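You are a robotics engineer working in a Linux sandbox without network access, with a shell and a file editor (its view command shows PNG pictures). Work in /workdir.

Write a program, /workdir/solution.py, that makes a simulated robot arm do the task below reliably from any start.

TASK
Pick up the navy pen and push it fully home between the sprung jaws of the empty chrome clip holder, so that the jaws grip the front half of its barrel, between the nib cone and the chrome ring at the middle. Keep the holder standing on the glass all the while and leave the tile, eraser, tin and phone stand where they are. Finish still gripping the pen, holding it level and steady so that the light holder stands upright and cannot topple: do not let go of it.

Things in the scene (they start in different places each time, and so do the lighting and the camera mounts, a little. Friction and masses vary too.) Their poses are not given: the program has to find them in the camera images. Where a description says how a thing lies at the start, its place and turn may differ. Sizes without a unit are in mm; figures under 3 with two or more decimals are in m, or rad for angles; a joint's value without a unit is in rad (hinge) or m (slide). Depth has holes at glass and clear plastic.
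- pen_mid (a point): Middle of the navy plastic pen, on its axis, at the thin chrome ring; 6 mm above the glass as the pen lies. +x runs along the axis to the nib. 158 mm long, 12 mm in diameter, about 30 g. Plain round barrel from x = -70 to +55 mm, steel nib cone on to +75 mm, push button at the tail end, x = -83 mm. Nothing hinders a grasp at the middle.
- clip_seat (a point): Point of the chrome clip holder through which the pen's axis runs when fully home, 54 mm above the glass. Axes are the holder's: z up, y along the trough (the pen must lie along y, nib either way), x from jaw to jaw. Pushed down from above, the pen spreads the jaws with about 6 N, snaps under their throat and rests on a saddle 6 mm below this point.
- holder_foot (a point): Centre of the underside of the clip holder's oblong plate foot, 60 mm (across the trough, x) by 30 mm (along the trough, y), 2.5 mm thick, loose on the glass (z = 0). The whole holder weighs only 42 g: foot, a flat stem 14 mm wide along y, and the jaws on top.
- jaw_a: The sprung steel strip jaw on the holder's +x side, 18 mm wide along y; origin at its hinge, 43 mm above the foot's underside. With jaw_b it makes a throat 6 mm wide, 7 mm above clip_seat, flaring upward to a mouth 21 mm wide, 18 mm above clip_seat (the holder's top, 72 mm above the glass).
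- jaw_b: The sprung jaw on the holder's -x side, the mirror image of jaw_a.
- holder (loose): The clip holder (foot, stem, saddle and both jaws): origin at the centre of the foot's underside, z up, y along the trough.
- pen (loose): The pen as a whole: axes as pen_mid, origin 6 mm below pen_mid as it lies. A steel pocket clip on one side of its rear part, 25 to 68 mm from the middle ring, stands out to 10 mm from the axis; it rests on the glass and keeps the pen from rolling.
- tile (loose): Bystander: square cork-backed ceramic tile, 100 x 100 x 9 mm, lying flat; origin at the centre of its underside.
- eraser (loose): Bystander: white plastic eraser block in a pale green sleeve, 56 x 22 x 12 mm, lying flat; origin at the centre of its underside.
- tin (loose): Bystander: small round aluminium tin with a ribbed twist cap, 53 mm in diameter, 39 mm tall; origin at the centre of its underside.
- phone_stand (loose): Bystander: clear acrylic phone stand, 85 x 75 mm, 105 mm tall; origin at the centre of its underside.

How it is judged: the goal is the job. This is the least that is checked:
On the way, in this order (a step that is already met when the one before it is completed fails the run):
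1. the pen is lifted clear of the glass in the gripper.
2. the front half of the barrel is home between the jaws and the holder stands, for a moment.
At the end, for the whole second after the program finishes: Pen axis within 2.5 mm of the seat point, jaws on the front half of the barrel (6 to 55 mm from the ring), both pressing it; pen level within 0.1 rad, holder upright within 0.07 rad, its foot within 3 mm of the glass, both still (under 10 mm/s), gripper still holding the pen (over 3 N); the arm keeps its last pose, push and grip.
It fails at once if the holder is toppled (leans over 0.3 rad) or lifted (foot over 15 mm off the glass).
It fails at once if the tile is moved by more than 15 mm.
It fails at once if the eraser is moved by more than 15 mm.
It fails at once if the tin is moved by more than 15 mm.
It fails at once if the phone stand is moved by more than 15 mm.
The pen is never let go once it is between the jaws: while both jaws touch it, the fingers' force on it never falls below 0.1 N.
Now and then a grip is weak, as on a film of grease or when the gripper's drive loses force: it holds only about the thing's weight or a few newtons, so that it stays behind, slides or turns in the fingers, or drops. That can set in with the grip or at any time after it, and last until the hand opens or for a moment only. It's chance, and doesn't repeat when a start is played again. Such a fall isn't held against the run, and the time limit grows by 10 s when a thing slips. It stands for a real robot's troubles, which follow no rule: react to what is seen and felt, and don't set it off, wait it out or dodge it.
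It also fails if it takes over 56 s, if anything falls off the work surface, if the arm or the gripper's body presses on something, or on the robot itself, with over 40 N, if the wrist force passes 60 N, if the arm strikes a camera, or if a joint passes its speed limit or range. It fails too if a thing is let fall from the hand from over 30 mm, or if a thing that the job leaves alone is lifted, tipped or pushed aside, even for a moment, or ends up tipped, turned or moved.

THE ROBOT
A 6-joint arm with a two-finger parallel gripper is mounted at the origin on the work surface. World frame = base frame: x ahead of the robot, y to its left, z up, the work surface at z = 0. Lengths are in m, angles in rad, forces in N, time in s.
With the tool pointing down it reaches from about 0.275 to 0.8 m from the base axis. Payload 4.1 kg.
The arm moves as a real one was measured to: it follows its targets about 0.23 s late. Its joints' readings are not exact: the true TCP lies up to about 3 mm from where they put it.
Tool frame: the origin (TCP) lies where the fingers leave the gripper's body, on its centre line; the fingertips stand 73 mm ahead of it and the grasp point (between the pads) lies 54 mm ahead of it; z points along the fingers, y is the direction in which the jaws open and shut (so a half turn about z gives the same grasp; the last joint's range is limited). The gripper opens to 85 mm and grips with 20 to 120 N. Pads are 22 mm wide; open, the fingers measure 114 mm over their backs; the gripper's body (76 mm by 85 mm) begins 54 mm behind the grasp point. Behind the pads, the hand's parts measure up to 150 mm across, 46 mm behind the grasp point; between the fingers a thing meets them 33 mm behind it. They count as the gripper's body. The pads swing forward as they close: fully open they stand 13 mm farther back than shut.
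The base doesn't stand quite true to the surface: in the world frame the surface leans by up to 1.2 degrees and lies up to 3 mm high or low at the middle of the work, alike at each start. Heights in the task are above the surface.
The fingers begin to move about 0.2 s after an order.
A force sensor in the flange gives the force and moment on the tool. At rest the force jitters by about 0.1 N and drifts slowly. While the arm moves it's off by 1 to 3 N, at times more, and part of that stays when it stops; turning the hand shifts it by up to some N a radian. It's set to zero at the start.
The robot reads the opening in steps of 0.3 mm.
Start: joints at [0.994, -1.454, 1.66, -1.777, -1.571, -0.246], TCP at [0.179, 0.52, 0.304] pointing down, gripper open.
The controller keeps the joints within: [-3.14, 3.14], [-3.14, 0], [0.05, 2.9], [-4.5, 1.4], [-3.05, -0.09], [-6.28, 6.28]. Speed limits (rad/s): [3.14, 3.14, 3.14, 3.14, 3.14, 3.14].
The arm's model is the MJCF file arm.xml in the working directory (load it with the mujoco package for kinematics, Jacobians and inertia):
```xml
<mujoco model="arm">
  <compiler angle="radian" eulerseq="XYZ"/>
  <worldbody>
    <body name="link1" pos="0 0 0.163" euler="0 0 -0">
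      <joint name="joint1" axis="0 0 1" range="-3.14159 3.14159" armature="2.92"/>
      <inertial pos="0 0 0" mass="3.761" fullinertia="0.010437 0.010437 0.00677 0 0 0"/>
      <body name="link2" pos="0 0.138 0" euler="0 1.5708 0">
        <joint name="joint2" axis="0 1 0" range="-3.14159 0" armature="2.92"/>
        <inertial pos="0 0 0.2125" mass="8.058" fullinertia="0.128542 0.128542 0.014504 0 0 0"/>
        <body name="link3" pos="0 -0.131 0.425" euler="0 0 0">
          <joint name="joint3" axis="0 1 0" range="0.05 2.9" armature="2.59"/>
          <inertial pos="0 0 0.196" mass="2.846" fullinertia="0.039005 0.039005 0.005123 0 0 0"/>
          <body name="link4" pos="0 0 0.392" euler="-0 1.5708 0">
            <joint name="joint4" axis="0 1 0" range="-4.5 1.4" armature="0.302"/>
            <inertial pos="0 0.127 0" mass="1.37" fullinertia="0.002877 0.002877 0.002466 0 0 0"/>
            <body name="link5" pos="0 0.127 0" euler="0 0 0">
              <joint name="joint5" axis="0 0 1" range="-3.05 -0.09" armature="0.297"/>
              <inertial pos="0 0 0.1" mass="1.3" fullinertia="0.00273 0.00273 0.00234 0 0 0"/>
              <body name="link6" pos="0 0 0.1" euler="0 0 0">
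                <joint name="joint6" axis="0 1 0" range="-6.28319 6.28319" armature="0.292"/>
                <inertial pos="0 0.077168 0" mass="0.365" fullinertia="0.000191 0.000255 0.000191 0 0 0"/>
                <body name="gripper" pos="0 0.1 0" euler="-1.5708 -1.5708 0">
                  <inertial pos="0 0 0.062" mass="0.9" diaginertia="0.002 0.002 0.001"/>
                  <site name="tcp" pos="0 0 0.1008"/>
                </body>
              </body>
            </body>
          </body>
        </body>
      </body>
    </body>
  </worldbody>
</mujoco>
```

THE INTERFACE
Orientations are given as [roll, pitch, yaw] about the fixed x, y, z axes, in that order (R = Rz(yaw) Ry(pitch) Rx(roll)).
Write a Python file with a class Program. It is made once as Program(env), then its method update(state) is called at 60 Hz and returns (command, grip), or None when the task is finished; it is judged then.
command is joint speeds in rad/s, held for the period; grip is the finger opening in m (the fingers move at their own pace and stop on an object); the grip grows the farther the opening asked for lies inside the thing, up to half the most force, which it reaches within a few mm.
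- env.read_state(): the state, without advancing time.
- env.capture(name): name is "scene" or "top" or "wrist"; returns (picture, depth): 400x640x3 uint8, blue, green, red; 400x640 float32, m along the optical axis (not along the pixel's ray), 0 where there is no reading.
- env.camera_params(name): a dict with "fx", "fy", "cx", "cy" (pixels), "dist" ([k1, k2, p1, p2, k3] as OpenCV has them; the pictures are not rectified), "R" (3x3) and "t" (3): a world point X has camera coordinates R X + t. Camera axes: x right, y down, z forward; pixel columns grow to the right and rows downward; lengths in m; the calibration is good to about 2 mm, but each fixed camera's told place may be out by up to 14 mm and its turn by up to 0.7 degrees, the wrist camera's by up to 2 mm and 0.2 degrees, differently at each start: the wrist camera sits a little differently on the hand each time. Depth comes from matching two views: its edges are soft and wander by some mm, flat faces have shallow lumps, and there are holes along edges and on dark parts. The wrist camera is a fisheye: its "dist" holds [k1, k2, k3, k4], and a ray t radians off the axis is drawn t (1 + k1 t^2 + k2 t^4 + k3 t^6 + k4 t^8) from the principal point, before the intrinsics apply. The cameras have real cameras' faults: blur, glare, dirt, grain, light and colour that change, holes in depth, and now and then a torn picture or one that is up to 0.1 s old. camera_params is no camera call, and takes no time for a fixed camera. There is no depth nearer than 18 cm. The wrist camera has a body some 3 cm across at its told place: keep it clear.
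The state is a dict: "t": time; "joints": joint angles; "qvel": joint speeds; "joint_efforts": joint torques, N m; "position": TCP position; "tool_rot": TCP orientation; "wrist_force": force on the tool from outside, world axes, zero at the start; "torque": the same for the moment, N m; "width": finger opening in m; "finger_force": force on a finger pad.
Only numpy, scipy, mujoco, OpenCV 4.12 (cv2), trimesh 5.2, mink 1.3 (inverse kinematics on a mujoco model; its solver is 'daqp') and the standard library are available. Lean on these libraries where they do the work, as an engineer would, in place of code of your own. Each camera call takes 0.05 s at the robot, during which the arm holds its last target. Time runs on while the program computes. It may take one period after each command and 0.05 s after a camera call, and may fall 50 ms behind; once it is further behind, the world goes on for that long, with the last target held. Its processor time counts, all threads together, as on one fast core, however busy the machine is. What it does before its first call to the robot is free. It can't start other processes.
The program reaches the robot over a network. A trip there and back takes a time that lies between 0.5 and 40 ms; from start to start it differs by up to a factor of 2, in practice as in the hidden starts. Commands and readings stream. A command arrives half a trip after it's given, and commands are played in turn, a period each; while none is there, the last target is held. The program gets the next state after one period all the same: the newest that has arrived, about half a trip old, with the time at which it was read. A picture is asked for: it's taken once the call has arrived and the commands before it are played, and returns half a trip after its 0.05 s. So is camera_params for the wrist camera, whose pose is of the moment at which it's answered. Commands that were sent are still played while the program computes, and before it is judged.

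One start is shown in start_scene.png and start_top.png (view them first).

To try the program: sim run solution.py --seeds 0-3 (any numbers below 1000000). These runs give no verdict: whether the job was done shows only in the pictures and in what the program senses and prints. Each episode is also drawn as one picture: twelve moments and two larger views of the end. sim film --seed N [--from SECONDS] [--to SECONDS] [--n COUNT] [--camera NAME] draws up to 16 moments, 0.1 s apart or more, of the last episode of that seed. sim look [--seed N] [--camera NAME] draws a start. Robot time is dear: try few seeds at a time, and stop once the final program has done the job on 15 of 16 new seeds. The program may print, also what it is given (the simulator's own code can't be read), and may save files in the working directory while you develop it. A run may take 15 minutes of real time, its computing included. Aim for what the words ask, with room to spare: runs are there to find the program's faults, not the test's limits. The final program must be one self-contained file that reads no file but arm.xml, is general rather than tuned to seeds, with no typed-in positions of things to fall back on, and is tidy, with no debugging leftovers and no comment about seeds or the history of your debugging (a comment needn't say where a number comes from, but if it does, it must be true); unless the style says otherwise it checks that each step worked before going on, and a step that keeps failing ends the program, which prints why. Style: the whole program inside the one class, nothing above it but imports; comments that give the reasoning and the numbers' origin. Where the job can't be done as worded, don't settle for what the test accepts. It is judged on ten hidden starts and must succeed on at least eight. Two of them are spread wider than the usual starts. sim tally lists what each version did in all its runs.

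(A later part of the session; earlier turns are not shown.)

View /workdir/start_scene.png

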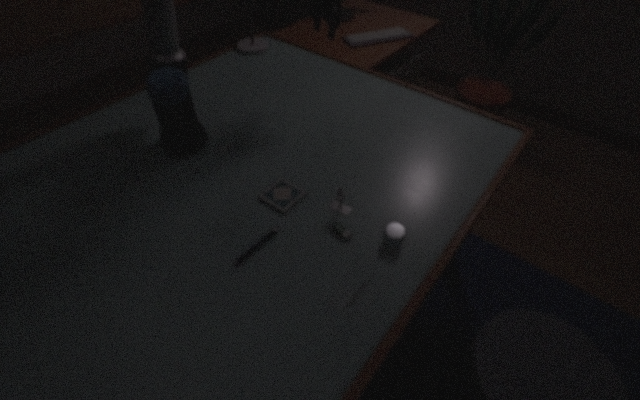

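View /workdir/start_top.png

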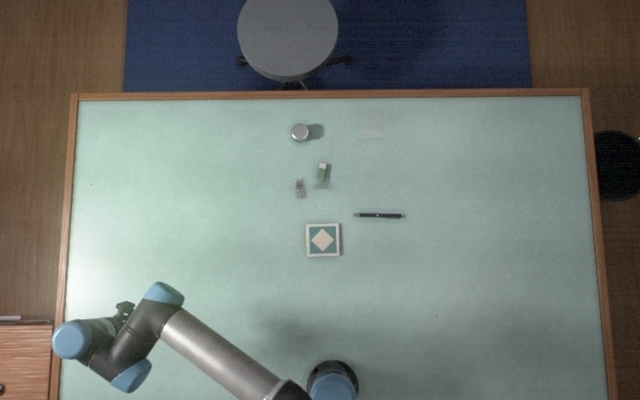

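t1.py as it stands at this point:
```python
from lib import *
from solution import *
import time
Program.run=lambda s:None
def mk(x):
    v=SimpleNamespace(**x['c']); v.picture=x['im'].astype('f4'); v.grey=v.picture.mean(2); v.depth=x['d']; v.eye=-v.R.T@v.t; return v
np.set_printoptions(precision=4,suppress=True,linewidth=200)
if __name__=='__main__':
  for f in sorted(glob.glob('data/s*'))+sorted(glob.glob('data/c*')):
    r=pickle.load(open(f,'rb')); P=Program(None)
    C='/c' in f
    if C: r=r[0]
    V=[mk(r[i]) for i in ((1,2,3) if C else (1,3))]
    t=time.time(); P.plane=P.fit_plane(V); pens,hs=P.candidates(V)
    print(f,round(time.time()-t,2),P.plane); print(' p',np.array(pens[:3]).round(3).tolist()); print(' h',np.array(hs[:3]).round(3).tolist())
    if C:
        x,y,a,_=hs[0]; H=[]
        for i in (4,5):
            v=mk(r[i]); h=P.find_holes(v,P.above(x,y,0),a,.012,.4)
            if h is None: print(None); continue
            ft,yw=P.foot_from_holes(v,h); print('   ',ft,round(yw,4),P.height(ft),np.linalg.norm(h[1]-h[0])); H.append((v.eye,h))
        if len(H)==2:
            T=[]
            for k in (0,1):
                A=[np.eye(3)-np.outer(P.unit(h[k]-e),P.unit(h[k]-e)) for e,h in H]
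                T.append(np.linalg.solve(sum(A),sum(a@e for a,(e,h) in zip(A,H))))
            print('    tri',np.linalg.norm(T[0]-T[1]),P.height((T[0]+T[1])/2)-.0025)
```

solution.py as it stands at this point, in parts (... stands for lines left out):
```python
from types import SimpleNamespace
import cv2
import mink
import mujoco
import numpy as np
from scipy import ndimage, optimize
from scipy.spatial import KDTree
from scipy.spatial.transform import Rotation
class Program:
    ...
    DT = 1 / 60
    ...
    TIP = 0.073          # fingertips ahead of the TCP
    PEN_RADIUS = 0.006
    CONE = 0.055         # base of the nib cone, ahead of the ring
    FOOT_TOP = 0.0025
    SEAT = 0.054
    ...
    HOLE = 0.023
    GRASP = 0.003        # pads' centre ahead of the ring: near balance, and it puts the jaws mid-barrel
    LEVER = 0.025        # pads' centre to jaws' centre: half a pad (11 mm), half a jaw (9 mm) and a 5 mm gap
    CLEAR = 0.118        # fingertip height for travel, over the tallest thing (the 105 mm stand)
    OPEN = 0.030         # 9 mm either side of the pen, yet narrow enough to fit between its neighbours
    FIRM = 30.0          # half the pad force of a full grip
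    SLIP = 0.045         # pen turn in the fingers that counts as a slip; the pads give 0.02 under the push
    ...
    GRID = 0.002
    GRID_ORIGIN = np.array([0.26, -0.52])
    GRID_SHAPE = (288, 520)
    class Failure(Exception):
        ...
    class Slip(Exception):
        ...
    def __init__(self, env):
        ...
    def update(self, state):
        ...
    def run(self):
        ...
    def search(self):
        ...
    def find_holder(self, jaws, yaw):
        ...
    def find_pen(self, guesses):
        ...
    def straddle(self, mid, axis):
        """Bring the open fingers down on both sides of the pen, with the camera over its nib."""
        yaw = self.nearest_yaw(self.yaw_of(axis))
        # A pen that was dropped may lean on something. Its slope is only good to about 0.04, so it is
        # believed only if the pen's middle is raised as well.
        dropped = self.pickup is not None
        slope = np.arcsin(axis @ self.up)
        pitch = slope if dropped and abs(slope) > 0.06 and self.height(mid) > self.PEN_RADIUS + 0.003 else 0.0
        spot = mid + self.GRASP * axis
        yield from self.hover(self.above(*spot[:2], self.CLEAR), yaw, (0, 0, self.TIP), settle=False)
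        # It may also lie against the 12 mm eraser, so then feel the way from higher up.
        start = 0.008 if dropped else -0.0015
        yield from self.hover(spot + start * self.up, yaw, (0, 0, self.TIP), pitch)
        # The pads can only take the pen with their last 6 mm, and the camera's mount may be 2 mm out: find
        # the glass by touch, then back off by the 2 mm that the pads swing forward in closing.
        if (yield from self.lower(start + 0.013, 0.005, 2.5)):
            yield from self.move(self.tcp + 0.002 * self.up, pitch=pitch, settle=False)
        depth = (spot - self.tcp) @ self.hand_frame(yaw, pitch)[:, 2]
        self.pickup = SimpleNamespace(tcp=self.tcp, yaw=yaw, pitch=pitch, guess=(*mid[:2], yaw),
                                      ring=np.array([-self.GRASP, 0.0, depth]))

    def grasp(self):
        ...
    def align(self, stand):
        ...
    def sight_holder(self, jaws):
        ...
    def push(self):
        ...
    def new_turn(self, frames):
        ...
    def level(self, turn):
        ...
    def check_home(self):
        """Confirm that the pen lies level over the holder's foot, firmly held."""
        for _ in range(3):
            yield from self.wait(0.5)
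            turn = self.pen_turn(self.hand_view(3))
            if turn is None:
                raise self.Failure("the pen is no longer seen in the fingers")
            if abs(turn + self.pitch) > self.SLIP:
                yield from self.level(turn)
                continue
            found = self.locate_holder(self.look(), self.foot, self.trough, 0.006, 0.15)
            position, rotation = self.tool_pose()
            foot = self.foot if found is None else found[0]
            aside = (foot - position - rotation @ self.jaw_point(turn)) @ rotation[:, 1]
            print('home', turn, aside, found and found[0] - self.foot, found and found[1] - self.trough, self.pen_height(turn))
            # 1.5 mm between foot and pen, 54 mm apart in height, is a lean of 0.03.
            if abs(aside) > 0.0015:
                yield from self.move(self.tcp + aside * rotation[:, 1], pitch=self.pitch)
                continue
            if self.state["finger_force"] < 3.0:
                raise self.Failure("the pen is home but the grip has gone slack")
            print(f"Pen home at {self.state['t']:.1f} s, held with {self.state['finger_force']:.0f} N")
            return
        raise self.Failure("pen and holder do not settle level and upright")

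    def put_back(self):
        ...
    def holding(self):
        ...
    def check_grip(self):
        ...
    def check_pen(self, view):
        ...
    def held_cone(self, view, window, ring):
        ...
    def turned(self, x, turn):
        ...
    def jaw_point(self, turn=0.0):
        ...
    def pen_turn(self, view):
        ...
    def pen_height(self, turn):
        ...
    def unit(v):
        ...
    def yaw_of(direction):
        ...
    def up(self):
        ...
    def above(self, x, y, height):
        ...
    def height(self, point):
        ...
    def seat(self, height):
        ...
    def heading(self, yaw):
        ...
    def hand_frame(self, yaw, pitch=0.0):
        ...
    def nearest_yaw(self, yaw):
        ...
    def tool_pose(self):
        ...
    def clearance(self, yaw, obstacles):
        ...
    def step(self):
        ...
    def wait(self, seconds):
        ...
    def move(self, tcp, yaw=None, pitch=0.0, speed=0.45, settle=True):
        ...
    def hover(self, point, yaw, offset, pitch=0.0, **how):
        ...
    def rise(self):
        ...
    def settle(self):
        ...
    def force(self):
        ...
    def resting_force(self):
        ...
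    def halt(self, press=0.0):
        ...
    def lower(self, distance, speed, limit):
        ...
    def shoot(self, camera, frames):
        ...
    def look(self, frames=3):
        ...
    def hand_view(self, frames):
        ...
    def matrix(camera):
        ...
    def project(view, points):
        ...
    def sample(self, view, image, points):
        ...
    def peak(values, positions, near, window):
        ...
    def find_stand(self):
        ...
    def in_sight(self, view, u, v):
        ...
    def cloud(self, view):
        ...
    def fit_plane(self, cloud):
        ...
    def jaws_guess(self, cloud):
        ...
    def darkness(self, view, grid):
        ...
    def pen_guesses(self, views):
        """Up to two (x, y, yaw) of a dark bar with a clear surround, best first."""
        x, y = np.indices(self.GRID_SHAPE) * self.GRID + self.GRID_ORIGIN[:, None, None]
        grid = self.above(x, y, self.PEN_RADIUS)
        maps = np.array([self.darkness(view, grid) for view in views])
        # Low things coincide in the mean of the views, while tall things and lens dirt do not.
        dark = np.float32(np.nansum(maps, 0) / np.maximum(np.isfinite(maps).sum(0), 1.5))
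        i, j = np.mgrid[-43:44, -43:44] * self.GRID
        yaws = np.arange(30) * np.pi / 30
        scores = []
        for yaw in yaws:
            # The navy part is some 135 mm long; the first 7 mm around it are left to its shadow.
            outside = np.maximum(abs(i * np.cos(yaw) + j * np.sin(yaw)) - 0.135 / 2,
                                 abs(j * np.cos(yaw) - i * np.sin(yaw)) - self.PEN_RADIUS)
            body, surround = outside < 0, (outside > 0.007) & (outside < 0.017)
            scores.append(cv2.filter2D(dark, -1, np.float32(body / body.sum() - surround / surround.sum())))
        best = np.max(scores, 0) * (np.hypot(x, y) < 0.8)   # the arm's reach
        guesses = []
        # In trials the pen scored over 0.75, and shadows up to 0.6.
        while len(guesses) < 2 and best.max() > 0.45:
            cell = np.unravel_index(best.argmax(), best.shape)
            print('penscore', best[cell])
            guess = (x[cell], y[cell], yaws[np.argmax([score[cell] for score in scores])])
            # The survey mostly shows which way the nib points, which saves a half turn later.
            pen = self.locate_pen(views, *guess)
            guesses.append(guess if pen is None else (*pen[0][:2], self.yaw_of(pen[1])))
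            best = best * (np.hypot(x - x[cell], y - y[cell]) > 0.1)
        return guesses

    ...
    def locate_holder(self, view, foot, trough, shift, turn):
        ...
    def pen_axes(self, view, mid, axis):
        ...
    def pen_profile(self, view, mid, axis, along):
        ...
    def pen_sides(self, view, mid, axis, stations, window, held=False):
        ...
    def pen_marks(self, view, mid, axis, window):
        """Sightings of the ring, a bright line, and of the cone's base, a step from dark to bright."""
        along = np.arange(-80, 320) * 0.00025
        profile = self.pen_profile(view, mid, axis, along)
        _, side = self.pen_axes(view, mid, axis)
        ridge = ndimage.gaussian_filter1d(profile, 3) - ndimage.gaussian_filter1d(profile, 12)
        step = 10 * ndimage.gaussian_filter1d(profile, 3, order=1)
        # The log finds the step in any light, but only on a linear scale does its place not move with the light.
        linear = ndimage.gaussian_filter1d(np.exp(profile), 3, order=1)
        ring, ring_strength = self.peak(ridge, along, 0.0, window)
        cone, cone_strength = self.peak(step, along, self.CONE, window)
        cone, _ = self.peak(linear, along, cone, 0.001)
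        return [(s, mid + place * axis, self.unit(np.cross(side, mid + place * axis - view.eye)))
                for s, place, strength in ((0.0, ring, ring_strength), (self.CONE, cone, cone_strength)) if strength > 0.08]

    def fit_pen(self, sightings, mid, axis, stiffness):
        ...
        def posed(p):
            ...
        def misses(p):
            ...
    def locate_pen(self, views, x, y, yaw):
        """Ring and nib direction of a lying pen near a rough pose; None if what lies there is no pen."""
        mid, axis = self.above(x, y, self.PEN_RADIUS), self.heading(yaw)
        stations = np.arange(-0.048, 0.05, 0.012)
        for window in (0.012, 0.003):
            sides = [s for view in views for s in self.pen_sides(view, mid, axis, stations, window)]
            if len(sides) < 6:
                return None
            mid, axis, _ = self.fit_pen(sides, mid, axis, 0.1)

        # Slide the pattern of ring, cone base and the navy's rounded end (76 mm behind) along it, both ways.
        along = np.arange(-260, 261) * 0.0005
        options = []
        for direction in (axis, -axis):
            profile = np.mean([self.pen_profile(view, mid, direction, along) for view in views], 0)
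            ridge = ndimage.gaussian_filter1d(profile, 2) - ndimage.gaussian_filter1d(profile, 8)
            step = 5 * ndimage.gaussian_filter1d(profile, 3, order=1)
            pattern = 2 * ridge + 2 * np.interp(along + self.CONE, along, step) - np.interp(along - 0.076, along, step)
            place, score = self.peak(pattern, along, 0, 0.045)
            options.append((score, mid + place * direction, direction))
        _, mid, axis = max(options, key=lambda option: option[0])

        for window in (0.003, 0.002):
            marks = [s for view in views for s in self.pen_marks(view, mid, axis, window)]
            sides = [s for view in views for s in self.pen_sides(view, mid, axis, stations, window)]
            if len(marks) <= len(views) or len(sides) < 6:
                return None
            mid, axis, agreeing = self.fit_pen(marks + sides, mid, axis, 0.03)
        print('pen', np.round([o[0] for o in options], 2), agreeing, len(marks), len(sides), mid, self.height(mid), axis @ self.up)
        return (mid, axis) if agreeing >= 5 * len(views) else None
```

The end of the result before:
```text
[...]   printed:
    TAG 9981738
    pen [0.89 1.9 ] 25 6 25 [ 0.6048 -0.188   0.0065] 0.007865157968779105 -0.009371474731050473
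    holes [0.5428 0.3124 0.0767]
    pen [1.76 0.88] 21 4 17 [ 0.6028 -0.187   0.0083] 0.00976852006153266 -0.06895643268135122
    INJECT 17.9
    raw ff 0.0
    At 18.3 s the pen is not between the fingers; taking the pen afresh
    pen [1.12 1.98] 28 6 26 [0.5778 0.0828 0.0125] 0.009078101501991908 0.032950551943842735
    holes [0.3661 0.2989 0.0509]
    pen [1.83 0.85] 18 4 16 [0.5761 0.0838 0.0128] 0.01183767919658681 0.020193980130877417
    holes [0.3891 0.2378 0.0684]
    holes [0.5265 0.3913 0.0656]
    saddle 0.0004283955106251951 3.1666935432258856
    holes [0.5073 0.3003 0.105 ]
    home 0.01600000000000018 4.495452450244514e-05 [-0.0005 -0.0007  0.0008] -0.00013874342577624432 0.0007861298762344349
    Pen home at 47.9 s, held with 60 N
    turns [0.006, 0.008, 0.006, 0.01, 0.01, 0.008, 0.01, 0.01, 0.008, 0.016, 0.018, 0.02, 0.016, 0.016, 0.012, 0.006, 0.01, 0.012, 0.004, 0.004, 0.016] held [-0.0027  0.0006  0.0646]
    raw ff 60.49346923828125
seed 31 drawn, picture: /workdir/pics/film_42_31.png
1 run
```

```bash
cd /workdir; python - <<'E'
import re
s=open('solution.py').read()
def rep(a,b):
    global s
    assert s.count(a)==1,a
    s=s.replace(a,b)
s=re.sub(r"\n *print\('.*","",s)
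rep('''        spot = mid + self.GRASP * axis
''','''        spot = mid + self.GRASP * axis
        if not dropped:
            # As it lies flat, the glass gives a second measure of its height, about as good as the first.
            spot = spot + self.up * (self.PEN_RADIUS - self.height(spot)) / 2
''')
rep('''            print(f"Pen home at {self.state['t']:.1f} s, held with {self.state['finger_force']:.0f} N")
''','''            print(f"Pen home at {self.state['t']:.1f} s: {self.pen_height(turn) * 1000:.1f} mm over the seat, "
                  f"{aside * 1000:.1f} mm aside, sloping {turn + self.pitch:.3f} rad, "
                  f"held with {self.state['finger_force']:.0f} N")
''')
open('solution.py','w').write(s)
E
cat > t7.py <<'E'
from t1 import *
for f in sorted(glob.glob('data/s*')):
    r=pickle.load(open(f,'rb'))[0]
    P=Program(SimpleNamespace(camera_params=lambda n:r['c'],capture=lambda n:(r['im'],r['d'])))
    p=P.find_stand(); p=p[(p[:,0]<.9)&(abs(p[:,1])<.6)&(p[:,0]>.2)]; print(len(p),p.min(0),p.max(0))
E
python t7.py; sed -n 1,345p solution.py; awk 'length>122' solution.py
```

```text
70 [ 0.7529 -0.1604] [ 0.8307 -0.095 ]
77 [ 0.7661 -0.0936] [ 0.8548 -0.0279]
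88 [ 0.7153 -0.1329] [ 0.8115 -0.0678]
88 [ 0.7076 -0.102 ] [ 0.8041 -0.0352]
76 [ 0.679  -0.1666] [ 0.7644 -0.1025]
69 [ 0.7319 -0.1166] [ 0.8188 -0.0516]
86 [ 0.7474 -0.0713] [ 0.8461 -0.0028]
78 [ 0.6985 -0.1296] [ 0.7849 -0.0646]
from types import SimpleNamespace

import cv2
import mink
import mujoco
import numpy as np
from scipy import ndimage, optimize
from scipy.spatial import KDTree
from scipy.spatial.transform import Rotation


class Program:
    """Picks up the pen, pushes it into the clip holder and keeps hold of it.

    The wrist camera does all the measuring. The pen is held with its nib towards that camera, so pen and
    holder show in one picture and the error of the camera's mount cancels between them. Touch ends each
    downward move. The steps are generators that yield one period's joint speeds at a time.
    """

    DT = 1 / 60

    # Sizes from the task.
    TIP = 0.073          # fingertips ahead of the TCP
    PEN_RADIUS = 0.006
    CONE = 0.055         # base of the nib cone, ahead of the ring
    FOOT_TOP = 0.0025
    SEAT = 0.054
    # The foot's two dark screw holes lie this far either side of its centre (triangulated in wrist pictures).
    HOLE = 0.023

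    GRASP = 0.003        # pads' centre ahead of the ring: near balance, and it puts the jaws mid-barrel
    LEVER = 0.025        # pads' centre to jaws' centre: half a pad (11 mm), half a jaw (9 mm) and a 5 mm gap
    CLEAR = 0.118        # fingertip height for travel, over the tallest thing (the 105 mm stand)
    OPEN = 0.030         # 9 mm either side of the pen, yet narrow enough to fit between its neighbours
    FIRM = 30.0          # half the pad force of a full grip
    SLIP = 0.045         # pen turn in the fingers that counts as a slip; the pads give 0.02 under the push

    # Grid over the glass for the first search; it spans the arm's reach ahead of the base.
    GRID = 0.002
    GRID_ORIGIN = np.array([0.26, -0.52])
    GRID_SHAPE = (288, 520)

    class Failure(Exception):
        """A step cannot be done; the program ends."""

    class Slip(Exception):
        """The grasp has failed; the pen has to be taken afresh."""

    def __init__(self, env):
        self.env = env
        cv2.setNumThreads(1)
        model = mujoco.MjModel.from_xml_path("arm.xml")
        self.arm = mink.Configuration(model)
        self.reach = mink.FrameTask("tcp", "site", position_cost=1.0, orientation_cost=0.5)
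        self.limits = [mink.ConfigurationLimit(model),
                       mink.VelocityLimit(model, {f"joint{i}": 2.7 for i in range(1, 7)})]
        self.state = None
        self.tcp, self.yaw, self.pitch = None, 0.0, 0.0   # the commanded pose
        self.opening = self.OPEN
        self.plane = np.zeros(3)                          # the glass: z = a x + b y + c
        self.mount = None                                 # wrist camera parameters in the tool frame
        self.foot, self.trough = None, 0.0                # the holder's foot, and the hand's yaw at it
        self.pickup = None                                # the hand's pose for grasping the pen where it lay
        self.held = None                                  # the pen's ring in the tool frame
        self.steps = self.run()

    def update(self, state):
        self.state = state
        try:
            return next(self.steps), self.opening
        except StopIteration:
            return None
        except self.Failure as why:
            print(f"Failed at {state['t']:.1f} s: {why}")
            return None

    # ------------------------------------------------------------------ the job

    def run(self):
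        self.arm.update(self.state["joints"])
        self.tcp, self.yaw = self.state["position"], self.state["tool_rot"][2]
        stand = self.find_stand()
        guesses, straddling = [], False
        for _ in range(5):
            if not straddling:
                pen = (yield from self.find_pen(guesses)) or (yield from self.search())
                yield from self.straddle(*pen)
            try:
                yield from self.grasp()
                yield from self.align(stand)
                yield from self.push()
                yield from self.check_home()
                return
            except self.Slip as why:
                print(f"At {self.state['t']:.1f} s {why}; taking the pen afresh")
                guesses, straddling = yield from self.put_back()
        raise self.Failure("five grasps of the pen have failed")

    def search(self):
        """Survey the glass, measure the holder and return the pen's (mid, axis)."""
        # A row of three views covers about 0.4 m of x; the later rows are for things outside the first.
        for x in (0.49, 0.39, 0.59):
            views = []
            for y in np.copysign(0.2, self.tcp[1]) * np.array([1, 0, -1]):
                yield from self.move(np.array([x, y, 0.38]), self.nearest_yaw(0.0))
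                views.append(self.look(1))
            cloud = np.vstack([self.cloud(view) for view in views])
            if self.foot is None:
                self.plane = self.fit_plane(cloud)
            guesses, jaws = self.pen_guesses(views), self.jaws_guess(cloud)
            missing = "pen" if jaws is not None else "holder"
            if jaws is None or not guesses:
                continue
            # Turning half way to the pen's yaw already saves time later.
            if not (yield from self.find_holder(jaws, (self.yaw + self.nearest_yaw(guesses[0][2])) / 2)):
                missing = "holder"
                continue
            pen = yield from self.find_pen(guesses)
            if pen is not None:
                return pen
        raise self.Failure(f"the {missing} was not found in three surveys")

    def find_holder(self, jaws, yaw):
        """Measure the holder from straight above, where its jaws hide neither screw hole."""
        # Against glare or lens dirt, look from 65 mm off: one of two square directions runs near the trough.
        for off in ((0, 0), (0.065, 0), (0, 0.065)):
            yield from self.hover(self.above(*jaws, self.CLEAR), yaw, (*(self.mount.eye[:2] - off), self.TIP))
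            found = self.locate_holder(self.look(), self.above(*jaws, 0.0), yaw, 0.012, np.pi)
            if found is not None:
                self.foot, self.trough = found
                # Depth puts the glass up to 4 mm off; the holes put it within about 1 mm.
                self.plane[2] += self.height(self.foot)
                return True
        return False

    def find_pen(self, guesses):
        """The pen's (mid, axis) from views on both sides of a guess, 90 mm apart to fix its height; or None."""
        for x, y, yaw in guesses:
            yaw = self.nearest_yaw(yaw)
            views = []
            for ahead, aside in ((0.060, -0.065), (0.060, 0.025), (0.110, -0.020)):
                yield from self.hover(self.above(x, y, self.CLEAR), yaw, (ahead, aside, self.TIP))
                views.append(self.look())
                pen = self.locate_pen(views, x, y, yaw) if len(views) > 1 else None
                if pen is not None:
                    return pen
        return None

    def straddle(self, mid, axis):
        """Bring the open fingers down on both sides of the pen, with the camera over its nib."""
        yaw = self.nearest_yaw(self.yaw_of(axis))
        # A pen that was dropped may lean on something. Its slope is only good to about 0.04, so it is
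        # believed only if the pen's middle is raised as well.
        dropped = self.pickup is not None
        slope = np.arcsin(axis @ self.up)
        pitch = slope if dropped and abs(slope) > 0.06 and self.height(mid) > self.PEN_RADIUS + 0.003 else 0.0
        spot = mid + self.GRASP * axis
        if not dropped:
            # As it lies flat, the glass gives a second measure of its height, about as good as the first.
            spot = spot + self.up * (self.PEN_RADIUS - self.height(spot)) / 2
        yield from self.hover(self.above(*spot[:2], self.CLEAR), yaw, (0, 0, self.TIP), settle=False)
        # It may also lie against the 12 mm eraser, so then feel the way from higher up.
        start = 0.008 if dropped else -0.0015
        yield from self.hover(spot + start * self.up, yaw, (0, 0, self.TIP), pitch)
        # The pads can only take the pen with their last 6 mm, and the camera's mount may be 2 mm out: find
        # the glass by touch, then back off by the 2 mm that the pads swing forward in closing.
        if (yield from self.lower(start + 0.013, 0.005, 2.5)):
            yield from self.move(self.tcp + 0.002 * self.up, pitch=pitch, settle=False)
        depth = (spot - self.tcp) @ self.hand_frame(yaw, pitch)[:, 2]
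        self.pickup = SimpleNamespace(tcp=self.tcp, yaw=yaw, pitch=pitch, guess=(*mid[:2], yaw),
                                      ring=np.array([-self.GRASP, 0.0, depth]))

    def grasp(self):
        """Close on the pen, lift it and measure where it sits in the fingers."""
        yield from self.wait(0.15)
        self.opening = 0.0
        yield from self.wait(0.7)
        self.check_grip()
        # The pen still lies on the glass, so its cone's base now marks what "not turned" looks like.
        self.held = self.pickup.ring.copy()
        cone = self.held_cone(self.hand_view(3), 0.008, self.held)
        if cone is None:
            raise self.Slip("the nib does not show ahead of the fingers")
        self.held[0] = cone[1][0] - self.CONE
        yield from self.move(self.above(*self.tcp[:2], self.CLEAR + self.TIP))
        self.check_grip()
        view = self.hand_view(3)
        sides = self.pen_sides(view, self.held, np.eye(3)[0], np.arange(0.026, 0.051, 0.004), 0.004, held=True)
        if sides:
            self.held[1] += np.median([(point - self.held) @ side / side[1] for _, point, side in sides])
        self.check_pen(view)

    def align(self, stand):
        """Carry the pen over the holder, measure the holder again and centre the pen over its mouth."""
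        # The nib may point either way: keep clear of the stand, and otherwise turn least.
        self.trough = self.nearest_yaw(max(self.trough, self.trough + np.pi,
                                           key=lambda yaw: np.cos(yaw - self.yaw) + 100 * self.clearance(yaw, stand)))
        jaws = self.jaw_point()
        clear = self.CLEAR + self.TIP - jaws[2] - self.SEAT
        # A moderate speed, so that a pen which drops is not flung far.
        yield from self.hover(self.seat(clear), self.trough, jaws + (0, 0.006, 0), speed=0.22, settle=False)
        self.check_grip()
        for _ in range(3):
            foot, trough = yield from self.sight_holder(jaws)
            # Up to 6 mm is the mount's error seen from another yaw. More means that the holder was nudged,
            # or misread, and either calls for another look.
            confirmed = np.linalg.norm(foot - self.foot) < 0.006 and abs(trough - self.trough) < 0.05
            # Sideways only the new measure counts, since it shares the mount's error with that of the pen.
            self.foot, self.trough = foot + self.up * ((self.foot - foot) @ self.up) / 2, trough
            if confirmed:
                yield from self.hover(self.seat(0.027), self.trough, jaws, settle=False)
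                yield from self.hover(self.seat(0.018), self.trough, jaws)
                return
        raise self.Failure("the measures of the holder do not agree")

    def sight_holder(self, jaws):
        """The holder's (foot, trough yaw), seen past the held pen."""
        # Standing 6 mm aside keeps the pen from hiding a screw hole, and 30 mm over the seat its underside
        # clears the holder's top by 6 mm. The later views move the holes off glare, lens dirt or the pen.
        for height, ahead, aside in ((0.030, 0, 0.006), (0.065, 0.085, -0.017), (0.065, 0.045, -0.017), (0.065, 0.085, 0.005)):
            yield from self.hover(self.seat(height), self.trough, jaws + (ahead, aside, 0))
            self.check_grip()
            self.check_pen(self.hand_view(3))
            found = self.locate_holder(self.look(), self.foot, self.trough, 0.035, 0.8)
            if found is not None:
                return found
        raise self.Failure("the holder is not seen again under the pen")

    def push(self):
        """Push the pen down to the saddle, looking at it in the fingers every 1.2 mm.

        As felt in trials: the pen meets the jaws 13.5 mm over the seat, the push peaks at 11 mm and is gone
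        by 6 mm, and the saddle then rises at 5 N/mm. So whatever stops the pen in the last 4.5 mm is the saddle.
        """
        rest = yield from self.resting_force()
        for tick in range(900):
            self.tcp = self.tcp - 0.006 * self.DT * self.up
            yield self.step()
            if not self.holding():
                raise self.Slip("the pen has left the fingers")
            load, height = self.force() - rest, self.pen_height(-self.pitch)
            if height < 0.0045 and load > 3.0:
                # Give up the lag, bar a little that keeps the foot pressed flat on the glass.
                self.halt(0.0002)
                return
            if load > 15.0 or height < -0.005:
                self.halt(-0.001)
                yield from self.wait(0.4)
                raise self.Failure(f"the pen did not seat: {load:.0f} N at {height * 1000:.0f} mm over the seat")
            if tick % 12 or self.new_turn(1) is None:
                continue
            self.halt()
            yield from self.wait(0.3)
            turn = self.new_turn(3)
            if turn is None:
                continue
            height = self.pen_height(turn)
            # Above the peak of the push the jaws shed the pen; below it they would cling and lift the holder.
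            if height > 0.0105:
                yield from self.move(self.tcp + 0.020 * self.up, pitch=self.pitch, settle=False)
                raise self.Slip("the pen turned in the fingers under the push")
            if turn > 0.35:
                raise self.Failure("the pen keeps turning in the fingers, and is too deep in the jaws to let go")
            yield from self.level(turn)
            if height < 0.0045:
                return
        raise self.Failure("the pen makes no headway into the jaws")

    def new_turn(self, frames):
        """The pen's turn in the fingers if it is seen to have slipped off level, else None."""
        turn = self.pen_turn(self.hand_view(frames))
        return turn if turn is not None and abs(turn + self.pitch) > self.SLIP else None

    def level(self, turn):
        """Tilt the hand about the jaws, so that a pen which has turned in the fingers lies level again."""
        # A tilted pen rides on an edge of the jaws, 9 mm from their centre, and comes down as it levels.
        height = self.pen_height(turn) - 0.009 * abs(turn + self.pitch)
        yield from self.hover(self.seat(height), self.trough, self.jaw_point(turn), -turn)

    def check_home(self):
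        """Confirm that the pen lies level over the holder's foot, firmly held."""
        for _ in range(3):
            yield from self.wait(0.5)
            turn = self.pen_turn(self.hand_view(3))
            if turn is None:
                raise self.Failure("the pen is no longer seen in the fingers")
            if abs(turn + self.pitch) > self.SLIP:
                yield from self.level(turn)
                continue
            found = self.locate_holder(self.look(), self.foot, self.trough, 0.006, 0.15)
            position, rotation = self.tool_pose()
            foot = self.foot if found is None else found[0]
            aside = (foot - position - rotation @ self.jaw_point(turn)) @ rotation[:, 1]
            # 1.5 mm between foot and pen, 54 mm apart in height, is a lean of 0.03.
            if abs(aside) > 0.0015:
                yield from self.move(self.tcp + aside * rotation[:, 1], pitch=self.pitch)
                continue
            if self.state["finger_force"] < 3.0:
                raise self.Failure("the pen is home but the grip has gone slack")
            print(f"Pen home at {self.state['t']:.1f} s: {self.pen_height(turn) * 1000:.1f} mm over the seat, "
                  f"{aside * 1000:.1f} mm aside, sloping {turn + self.pitch:.3f} rad, "
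                  f"held with {self.state['finger_force']:.0f} N")
            return
        raise self.Failure("pen and holder do not settle level and upright")

    def put_back(self):
        """Lay the pen down where it was taken, if it is still in hand, and open.

        Returns guesses of where the pen lies, and whether it lies between the fingers, ready for a new grasp.
        """
        pickup = self.pickup
        if self.holding() and np.linalg.norm(self.tcp - pickup.tcp) > 0.001:
            yield from self.rise()
            yaw = self.nearest_yaw(pickup.yaw)
            yield from self.move(self.above(*pickup.tcp[:2], self.CLEAR + self.TIP), yaw, speed=0.3, settle=False)
            if not self.holding():
                self.opening = self.OPEN
                return [], False
            # A pen that has turned touches with one end first, so the last 15 mm go by feel.
            yield from self.move(pickup.tcp + 0.015 * self.up, pitch=pickup.pitch)
            yield from self.lower(0.015, 0.012, 6.0)
        laid = self.holding()
        self.opening = self.OPEN
        yield from self.wait(0.5)
        if laid and not (yield from self.lower((self.tcp - pickup.tcp) @ self.up, 0.012, 2.5)):
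            yield from self.settle()
            if self.held_cone(self.hand_view(3), 0.005, pickup.ring) is not None:
                return [pickup.guess], True
        yield from self.rise()
        # A pen lost on the way may be anywhere and may have struck the holder: that calls for a new survey.
        near = np.linalg.norm((self.tcp - pickup.tcp)[:2]) < 0.02
        return [pickup.guess] if near else [], False

    # ------------------------------------------------------------------ the pen in the hand

    def holding(self):
        """The 12 mm pen reads 9 mm in a full grip; empty fingers shut."""
        return 0.006 < self.state["width"] < 0.015

    def check_grip(self):
        if not self.holding():
            raise self.Slip("the pen is not between the fingers")
        if self.state["finger_force"] < self.FIRM:
            raise self.Slip("the grip is weak")

        for height, ahead, aside in ((0.030, 0, 0.006), (0.065, 0.085, -0.017), (0.065, 0.045, -0.017), (0.065, 0.085, 0.005)):
                for s, place, strength in ((0.0, ring, ring_strength), (self.CONE, cone, cone_strength)) if strength > 0.08]
```

```bash
cd /workdir; python - <<'E'
s=open('solution.py').read()
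def rep(a,b):
    global s
    assert s.count(a)==1,a
    s=s.replace(a,b)
rep('''        for height, ahead, aside in ((0.030, 0, 0.006), (0.065, 0.085, -0.017), (0.065, 0.045, -0.017), (0.065, 0.085, 0.005)):
''','''        places = ((0.030, 0, 0.006), (0.065, 0.085, -0.017), (0.065, 0.045, -0.017), (0.065, 0.085, 0.005))
        for height, ahead, aside in places:
''')
rep('''        return [(s, mid + place * axis, self.unit(np.cross(side, mid + place * axis - view.eye)))
                for s, place, strength in ((0.0, ring, ring_strength), (self.CONE, cone, cone_strength)) if strength > 0.08]
''','''        marks = ((0.0, mid + ring * axis, ring_strength), (self.CONE, mid + cone * axis, cone_strength))
        return [(s, point, self.unit(np.cross(side, point - view.eye))) for s, point, strength in marks if strength > 0.08]
''')
rep('''        _, mid, axis = max(options, key=lambda option: option[0])
''','''        (worse, _, _), (better, mid, axis) = sorted(options, key=lambda option: option[0])
        # In clean views the right way scores nearly twice the wrong one; a close call needs a third view.
        if better < 1.3 * worse and len(views) < 3:
            return None
''')
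rep("In trials the pen scored over 0.75, and shadows up to 0.6.","In trials the pen scored 0.65 or more and other things under 0.6; a close look has the last word.")
rep('''None if what lies there is no pen."""''','''None if the views leave it in doubt."""''')
rep("    The wrist camera does all the measuring. The pen is held with its nib towards that camera, so pen and\n    holder show in one picture and the error of the camera's mount cancels between them. Touch ends each\n    downward move. The steps are generators that yield one period's joint speeds at a time.",
"    The wrist camera finds and measures both. The pen is held with its nib towards that camera, so pen and\n    holder show in one picture and the error of the camera's mount cancels between them. Touch finds the\n    glass and the saddle. The steps are generators that yield one period's joint speeds at a time.")
open('solution.py','w').write(s)
E
sim run solution.py --seeds 100-107
```

```text
seed 100: ran (28.52 s, 0.28 s of it while the program computed)
  peaks (forces smoothed over 0.04 s; joint_speed as a share of its limit): {'wrist_N': 12.18, 'joint_speed': 0.47}
  printed:
    Pen home at 26.6 s: 0.7 mm over the seat, 0.0 mm aside, sloping -0.010 rad, held with 61 N
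seed 101: ran (27.67 s, 0.31 s of it while the program computed)
  peaks (forces smoothed over 0.04 s; joint_speed as a share of its limit): {'wrist_N': 17.47, 'joint_speed': 0.66}
  printed:
    Pen home at 25.9 s: 0.6 mm over the seat, -0.1 mm aside, sloping 0.008 rad, held with 61 N
seed 102: ran (30.97 s, 0.2 s of it while the program computed)
  peaks (forces smoothed over 0.04 s; joint_speed as a share of its limit): {'wrist_N': 13.31, 'joint_speed': 0.64}
  printed:
    At 14.0 s the grip is weak; taking the pen afresh
    At 15.8 s the grip is weak; taking the pen afresh
    Pen home at 29.1 s: -0.2 mm over the seat, -0.2 mm aside, sloping 0.022 rad, held with 61 N
seed 103: ran (27.41 s, 0.28 s of it while the program computed)
  peaks (forces smoothed over 0.04 s; joint_speed as a share of its limit): {'wrist_N': 14.02, 'joint_speed': 0.62}
  printed:
    Pen home at 25.6 s: 0.8 mm over the seat, -0.0 mm aside, sloping 0.018 rad, held with 61 N
seed 104: ran (27.51 s, 0.26 s of it while the program computed)
  peaks (forces smoothed over 0.04 s; joint_speed as a share of its limit): {'wrist_N': 10.85, 'joint_speed': 0.64}
  printed:
    Pen home at 25.7 s: 0.5 mm over the seat, -0.0 mm aside, sloping 0.000 rad, held with 61 N
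seed 105: ran (29.14 s, 0.25 s of it while the program computed)
  peaks (forces smoothed over 0.04 s; joint_speed as a share of its limit): {'wrist_N': 12.22, 'joint_speed': 0.7}
  printed:
    Pen home at 27.4 s: 1.6 mm over the seat, 0.0 mm aside, sloping 0.020 rad, held with 61 N
seed 106: ran (28.19 s, 0.38 s of it while the program computed)
  peaks (forces smoothed over 0.04 s; joint_speed as a share of its limit): {'wrist_N': 10.4, 'joint_speed': 0.59}
  printed:
    Pen home at 26.4 s: -0.2 mm over the seat, -0.1 mm aside, sloping 0.008 rad, held with 61 N
seed 107: ran (28.52 s, 0.23 s of it while the program computed)
  peaks (forces smoothed over 0.04 s; joint_speed as a share of its limit): {'wrist_N': 11.79, 'joint_speed': 0.65}
  printed:
    Pen home at 26.7 s: 2.0 mm over the seat, 0.1 mm aside, sloping 0.012 rad, held with 61 N
seed 100 drawn, picture: /workdir/pics/film_52_100.png
seed 101 drawn, picture: /workdir/pics/film_52_101.png
seed 102 drawn, picture: /workdir/pics/film_52_102.png
seed 103 drawn, picture: /workdir/pics/film_52_103.png
seed 104 drawn, picture: /workdir/pics/film_52_104.png
seed 105 drawn, picture: /workdir/pics/film_52_105.png
seed 106 drawn, picture: /workdir/pics/film_52_106.png
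seed 107 drawn, picture: /workdir/pics/film_52_107.png
8 run
```

```bash
cd /workdir; sim run solution.py --seeds 108-115 | grep -v drawn; python - <<'E'
import cv2,glob,numpy as np
T=[]
for s in range(100,116):
    im=cv2.imread(glob.glob(f'pics/film_*_{s}.png')[0]); c=im[675+160:675+290,255:385]
    c=np.clip(c*(200/np.percentile(c,90)),0,255).astype('u1'); c=cv2.resize(c,None,fx=3,fy=3,interpolation=cv2.INTER_CUBIC); cv2.putText(c,str(s),(5,25),0,.8,(0,0,255),2); T.append(c)
cv2.imwrite('m.png',np.vstack([np.hstack(T[i:i+4]) for i in range(0,16,4)]))
E
```

View /workdir/m.png

View /workdir/pics/film_52_107.png

```text
seed 108: ran (28.92 s, 0.23 s of it while the program computed)
  peaks (forces smoothed over 0.04 s; joint_speed as a share of its limit): {'wrist_N': 9.04, 'joint_speed': 0.62}
  printed:
    Pen home at 27.1 s: 0.9 mm over the seat, 0.2 mm aside, sloping 0.018 rad, held with 61 N
seed 109: ran (28.37 s, 0.28 s of it while the program computed)
  peaks (forces smoothed over 0.04 s; joint_speed as a share of its limit): {'wrist_N': 15.74, 'joint_speed': 0.62}
  printed:
    Pen home at 26.6 s: 1.2 mm over the seat, -0.0 mm aside, sloping 0.018 rad, held with 61 N
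seed 110: ran (30.74 s, 0.31 s of it while the program computed)
  peaks (forces smoothed over 0.04 s; joint_speed as a share of its limit): {'wrist_N': 15.37, 'joint_speed': 0.65}
  printed:
    At 15.5 s the grip is weak; taking the pen afresh
    Pen home at 29.0 s: 0.1 mm over the seat, -0.1 mm aside, sloping 0.014 rad, held with 61 N
seed 111: ran (29.71 s, 0.31 s of it while the program computed)
  peaks (forces smoothed over 0.04 s; joint_speed as a share of its limit): {'wrist_N': 14.48, 'joint_speed': 0.5}
  printed:
    Pen home at 27.8 s: 1.2 mm over the seat, -0.1 mm aside, sloping 0.012 rad, held with 61 N
seed 112: ran (29.66 s, 0.33 s of it while the program computed)
  peaks (forces smoothed over 0.04 s; joint_speed as a share of its limit): {'wrist_N': 12.99, 'joint_speed': 0.65}
  printed:
    Pen home at 27.9 s: 1.7 mm over the seat, 0.1 mm aside, sloping 0.006 rad, held with 61 N
seed 113: ran (34.3 s, 0.33 s of it while the program computed)
  peaks (forces smoothed over 0.04 s; joint_speed as a share of its limit): {'wrist_N': 13.54, 'joint_speed': 0.63}
  printed:
    At 16.4 s the pen has shifted in the fingers; taking the pen afresh
    Pen home at 32.5 s: 0.6 mm over the seat, 0.3 mm aside, sloping 0.014 rad, held with 61 N
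seed 114: ran (27.84 s, 0.39 s of it while the program computed)
  peaks (forces smoothed over 0.04 s; joint_speed as a share of its limit): {'wrist_N': 10.19, 'joint_speed': 0.53}
  printed:
    At 14.2 s the grip is weak; taking the pen afresh
    Pen home at 26.1 s: 0.8 mm over the seat, -0.3 mm aside, sloping 0.014 rad, held with 61 N
seed 115: ran (30.07 s, 0.41 s of it while the program computed)
  peaks (forces smoothed over 0.04 s; joint_speed as a share of its limit): {'wrist_N': 9.49, 'joint_speed': 0.7}
  printed:
    Pen home at 28.2 s: -0.1 mm over the seat, -0.2 mm aside, sloping 0.012 rad, held with 61 N
8 run
```

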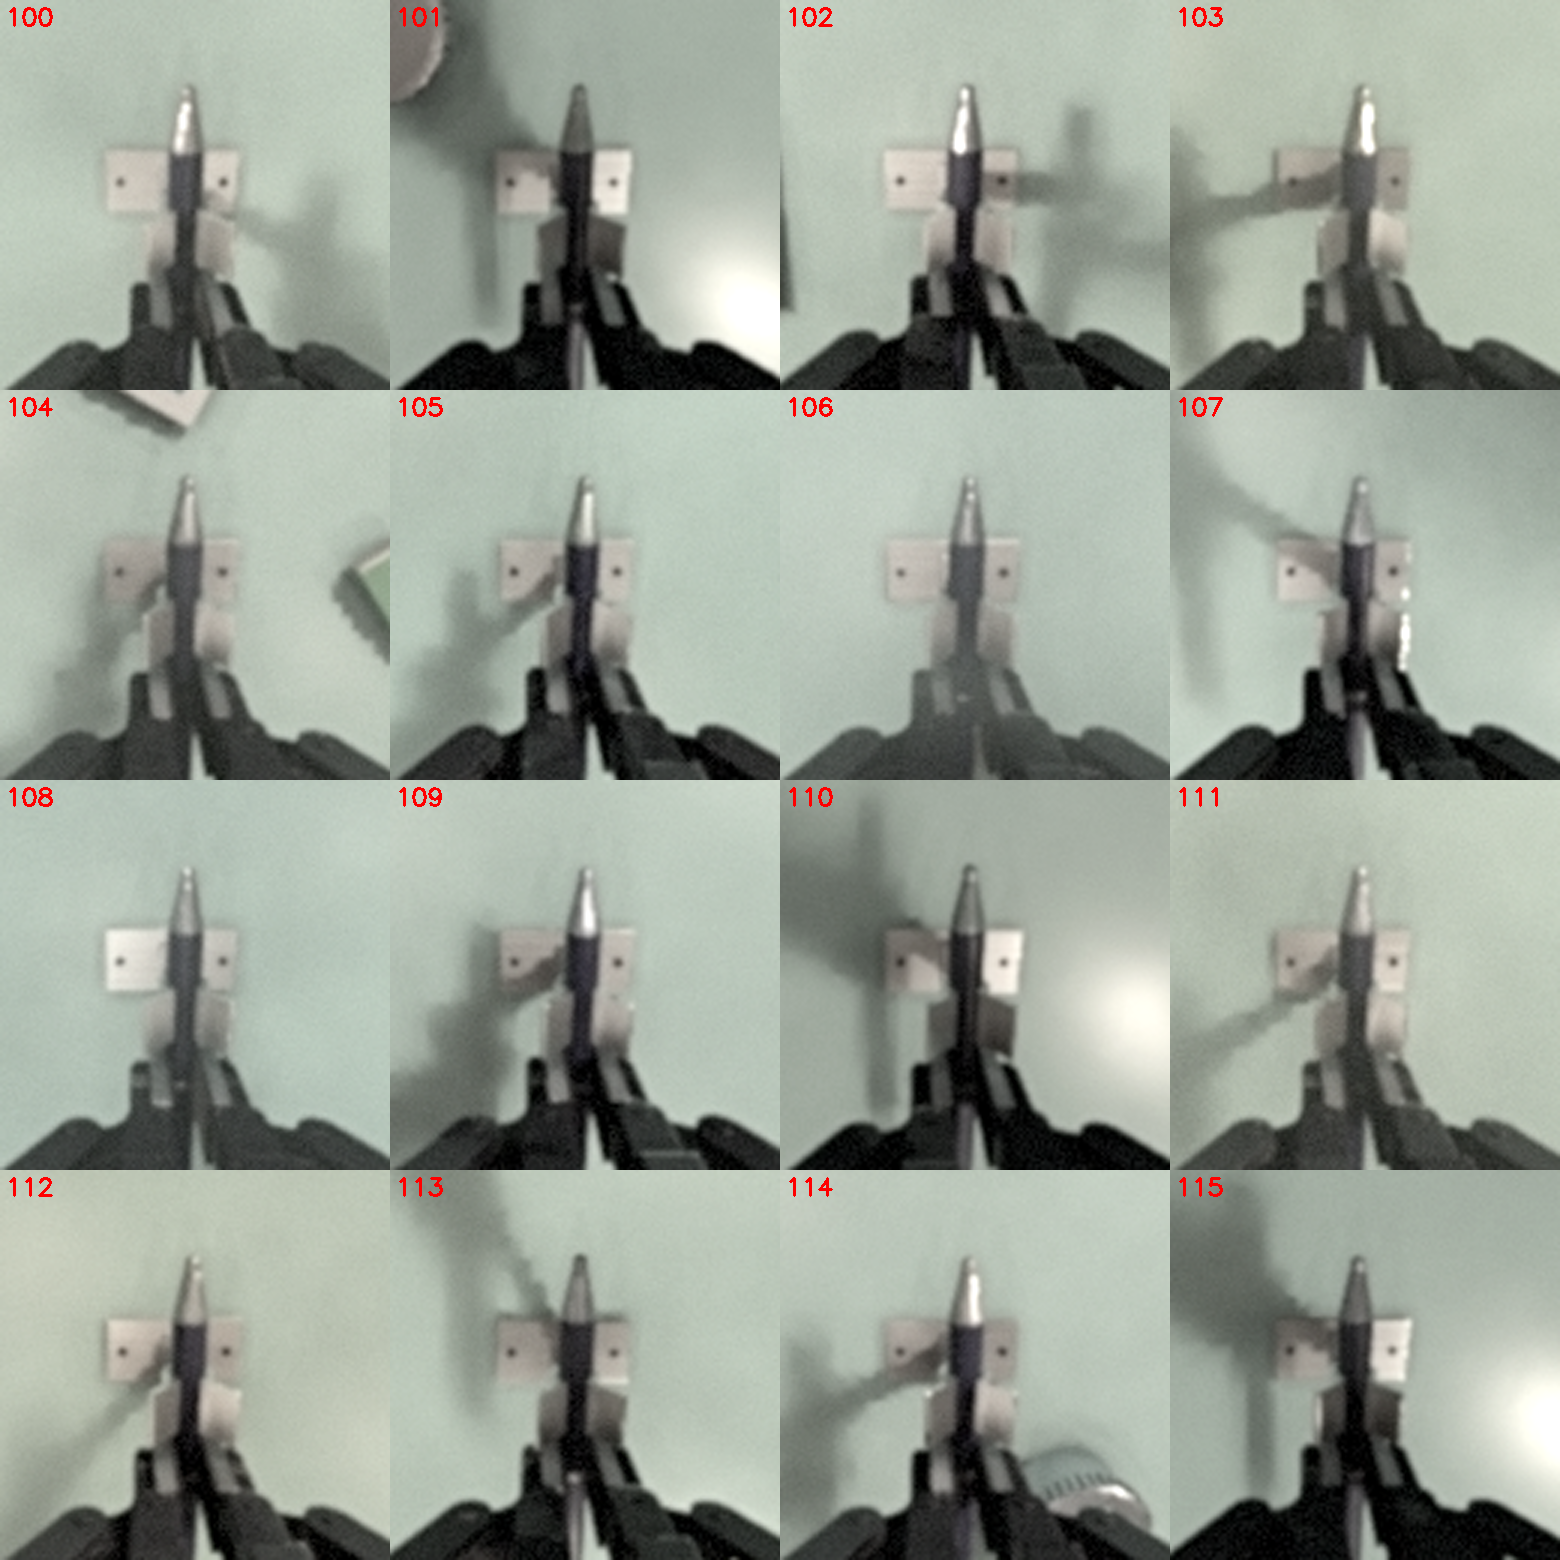

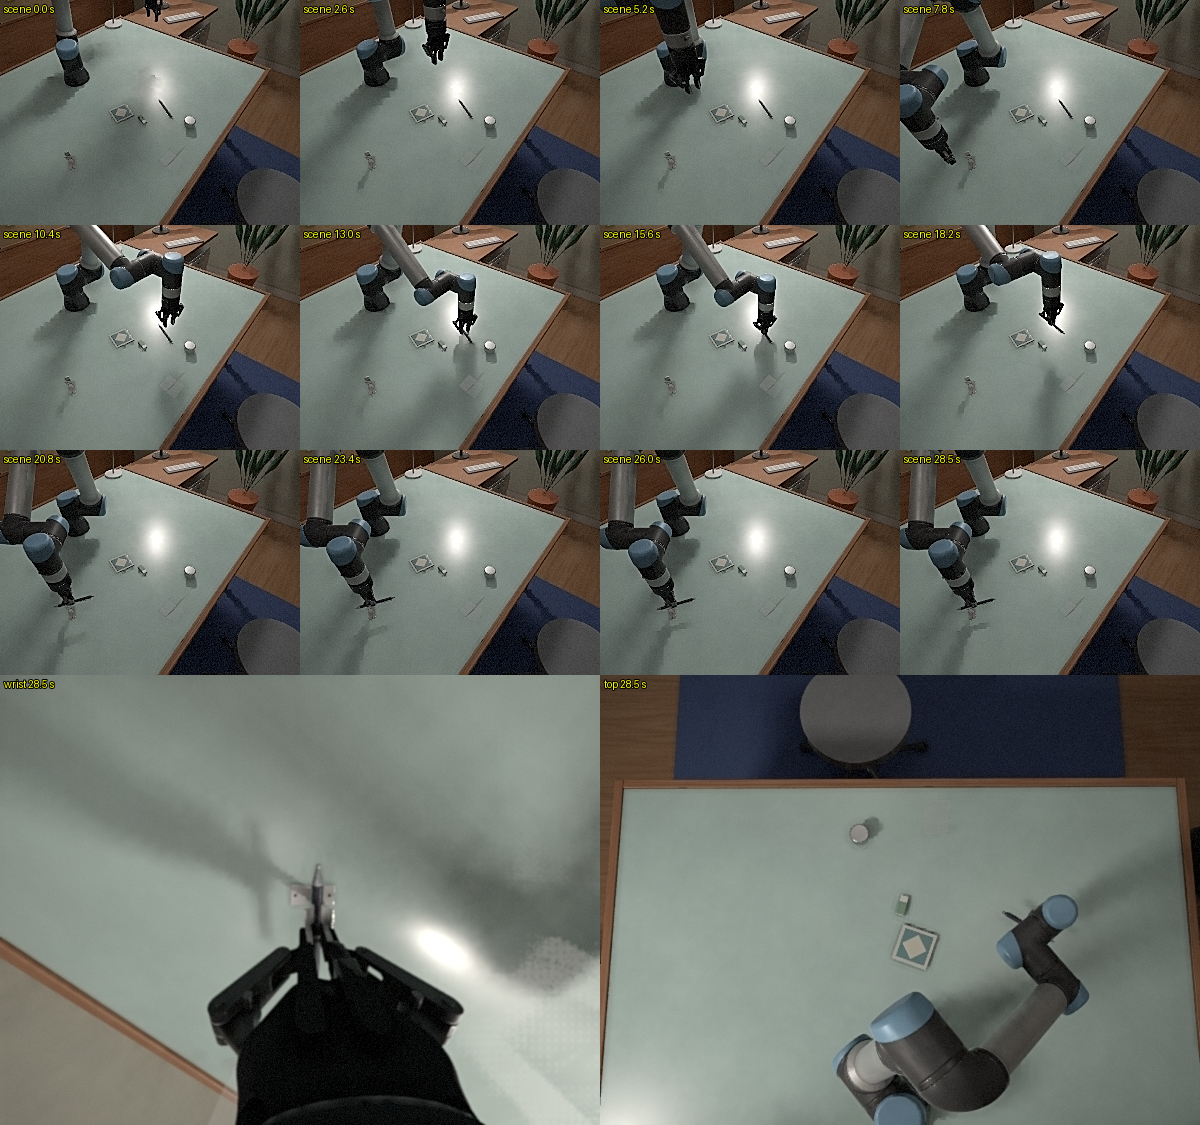

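```bash
cd /workdir; sim tally solution.py | tail -8; grep -n "print\|seed" solution.py; mkdir -p dev; mv dev.py devtail.py inj.py i?.py i?.log t?.py v.py v2.py lib.py pl.py pv.py probe*.py part_run.py m.png m2.png a.png data dev/; rm -rf __pycache__; ls
```

```text
version 8, iC.py: 1 runs, on seeds 31; peak wrist force 10 N, highest fall 0 mm, largest shift of a thing to be left alone 0 mm
version 9, iA.py: 1 runs, on seeds 31; peak wrist force 10 N, highest fall 0 mm, largest shift of a thing to be left alone 0 mm
version 10, iD.py: 1 runs, on seeds 31; peak wrist force 13 N, highest fall 78 mm, largest shift of a thing to be left alone 0 mm
version 11, iB.py: 1 runs, on seeds 31; peak wrist force 10 N, highest fall 0 mm, largest shift of a thing to be left alone 0 mm
version 12, iB.py: 1 runs, on seeds 31; peak wrist force 11 N, highest fall 0 mm, largest shift of a thing to be left alone 0 mm
version 13, iC.py: 1 runs, on seeds 31; peak wrist force 11 N, highest fall 0 mm, largest shift of a thing to be left alone 0 mm
version 14, iD.py: 1 runs, on seeds 31; peak wrist force 12 N, highest fall 90 mm, largest shift of a thing to be left alone 0 mm
version 15, solution.py as it stands: 16 runs, on seeds 100-115; peak wrist force 18 N, highest fall 0 mm, largest shift of a thing to be left alone 0 mm
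74:            print(f"Failed at {state['t']:.1f} s: {why}")
95:                print(f"At {self.state['t']:.1f} s {why}; taking the pen afresh")
301:            print(f"Pen home at {self.state['t']:.1f} s: {self.pen_height(turn) * 1000:.1f} mm over the seat, "
arm.xml
dev
pics
solution.py
start_scene.png
start_top.png
```

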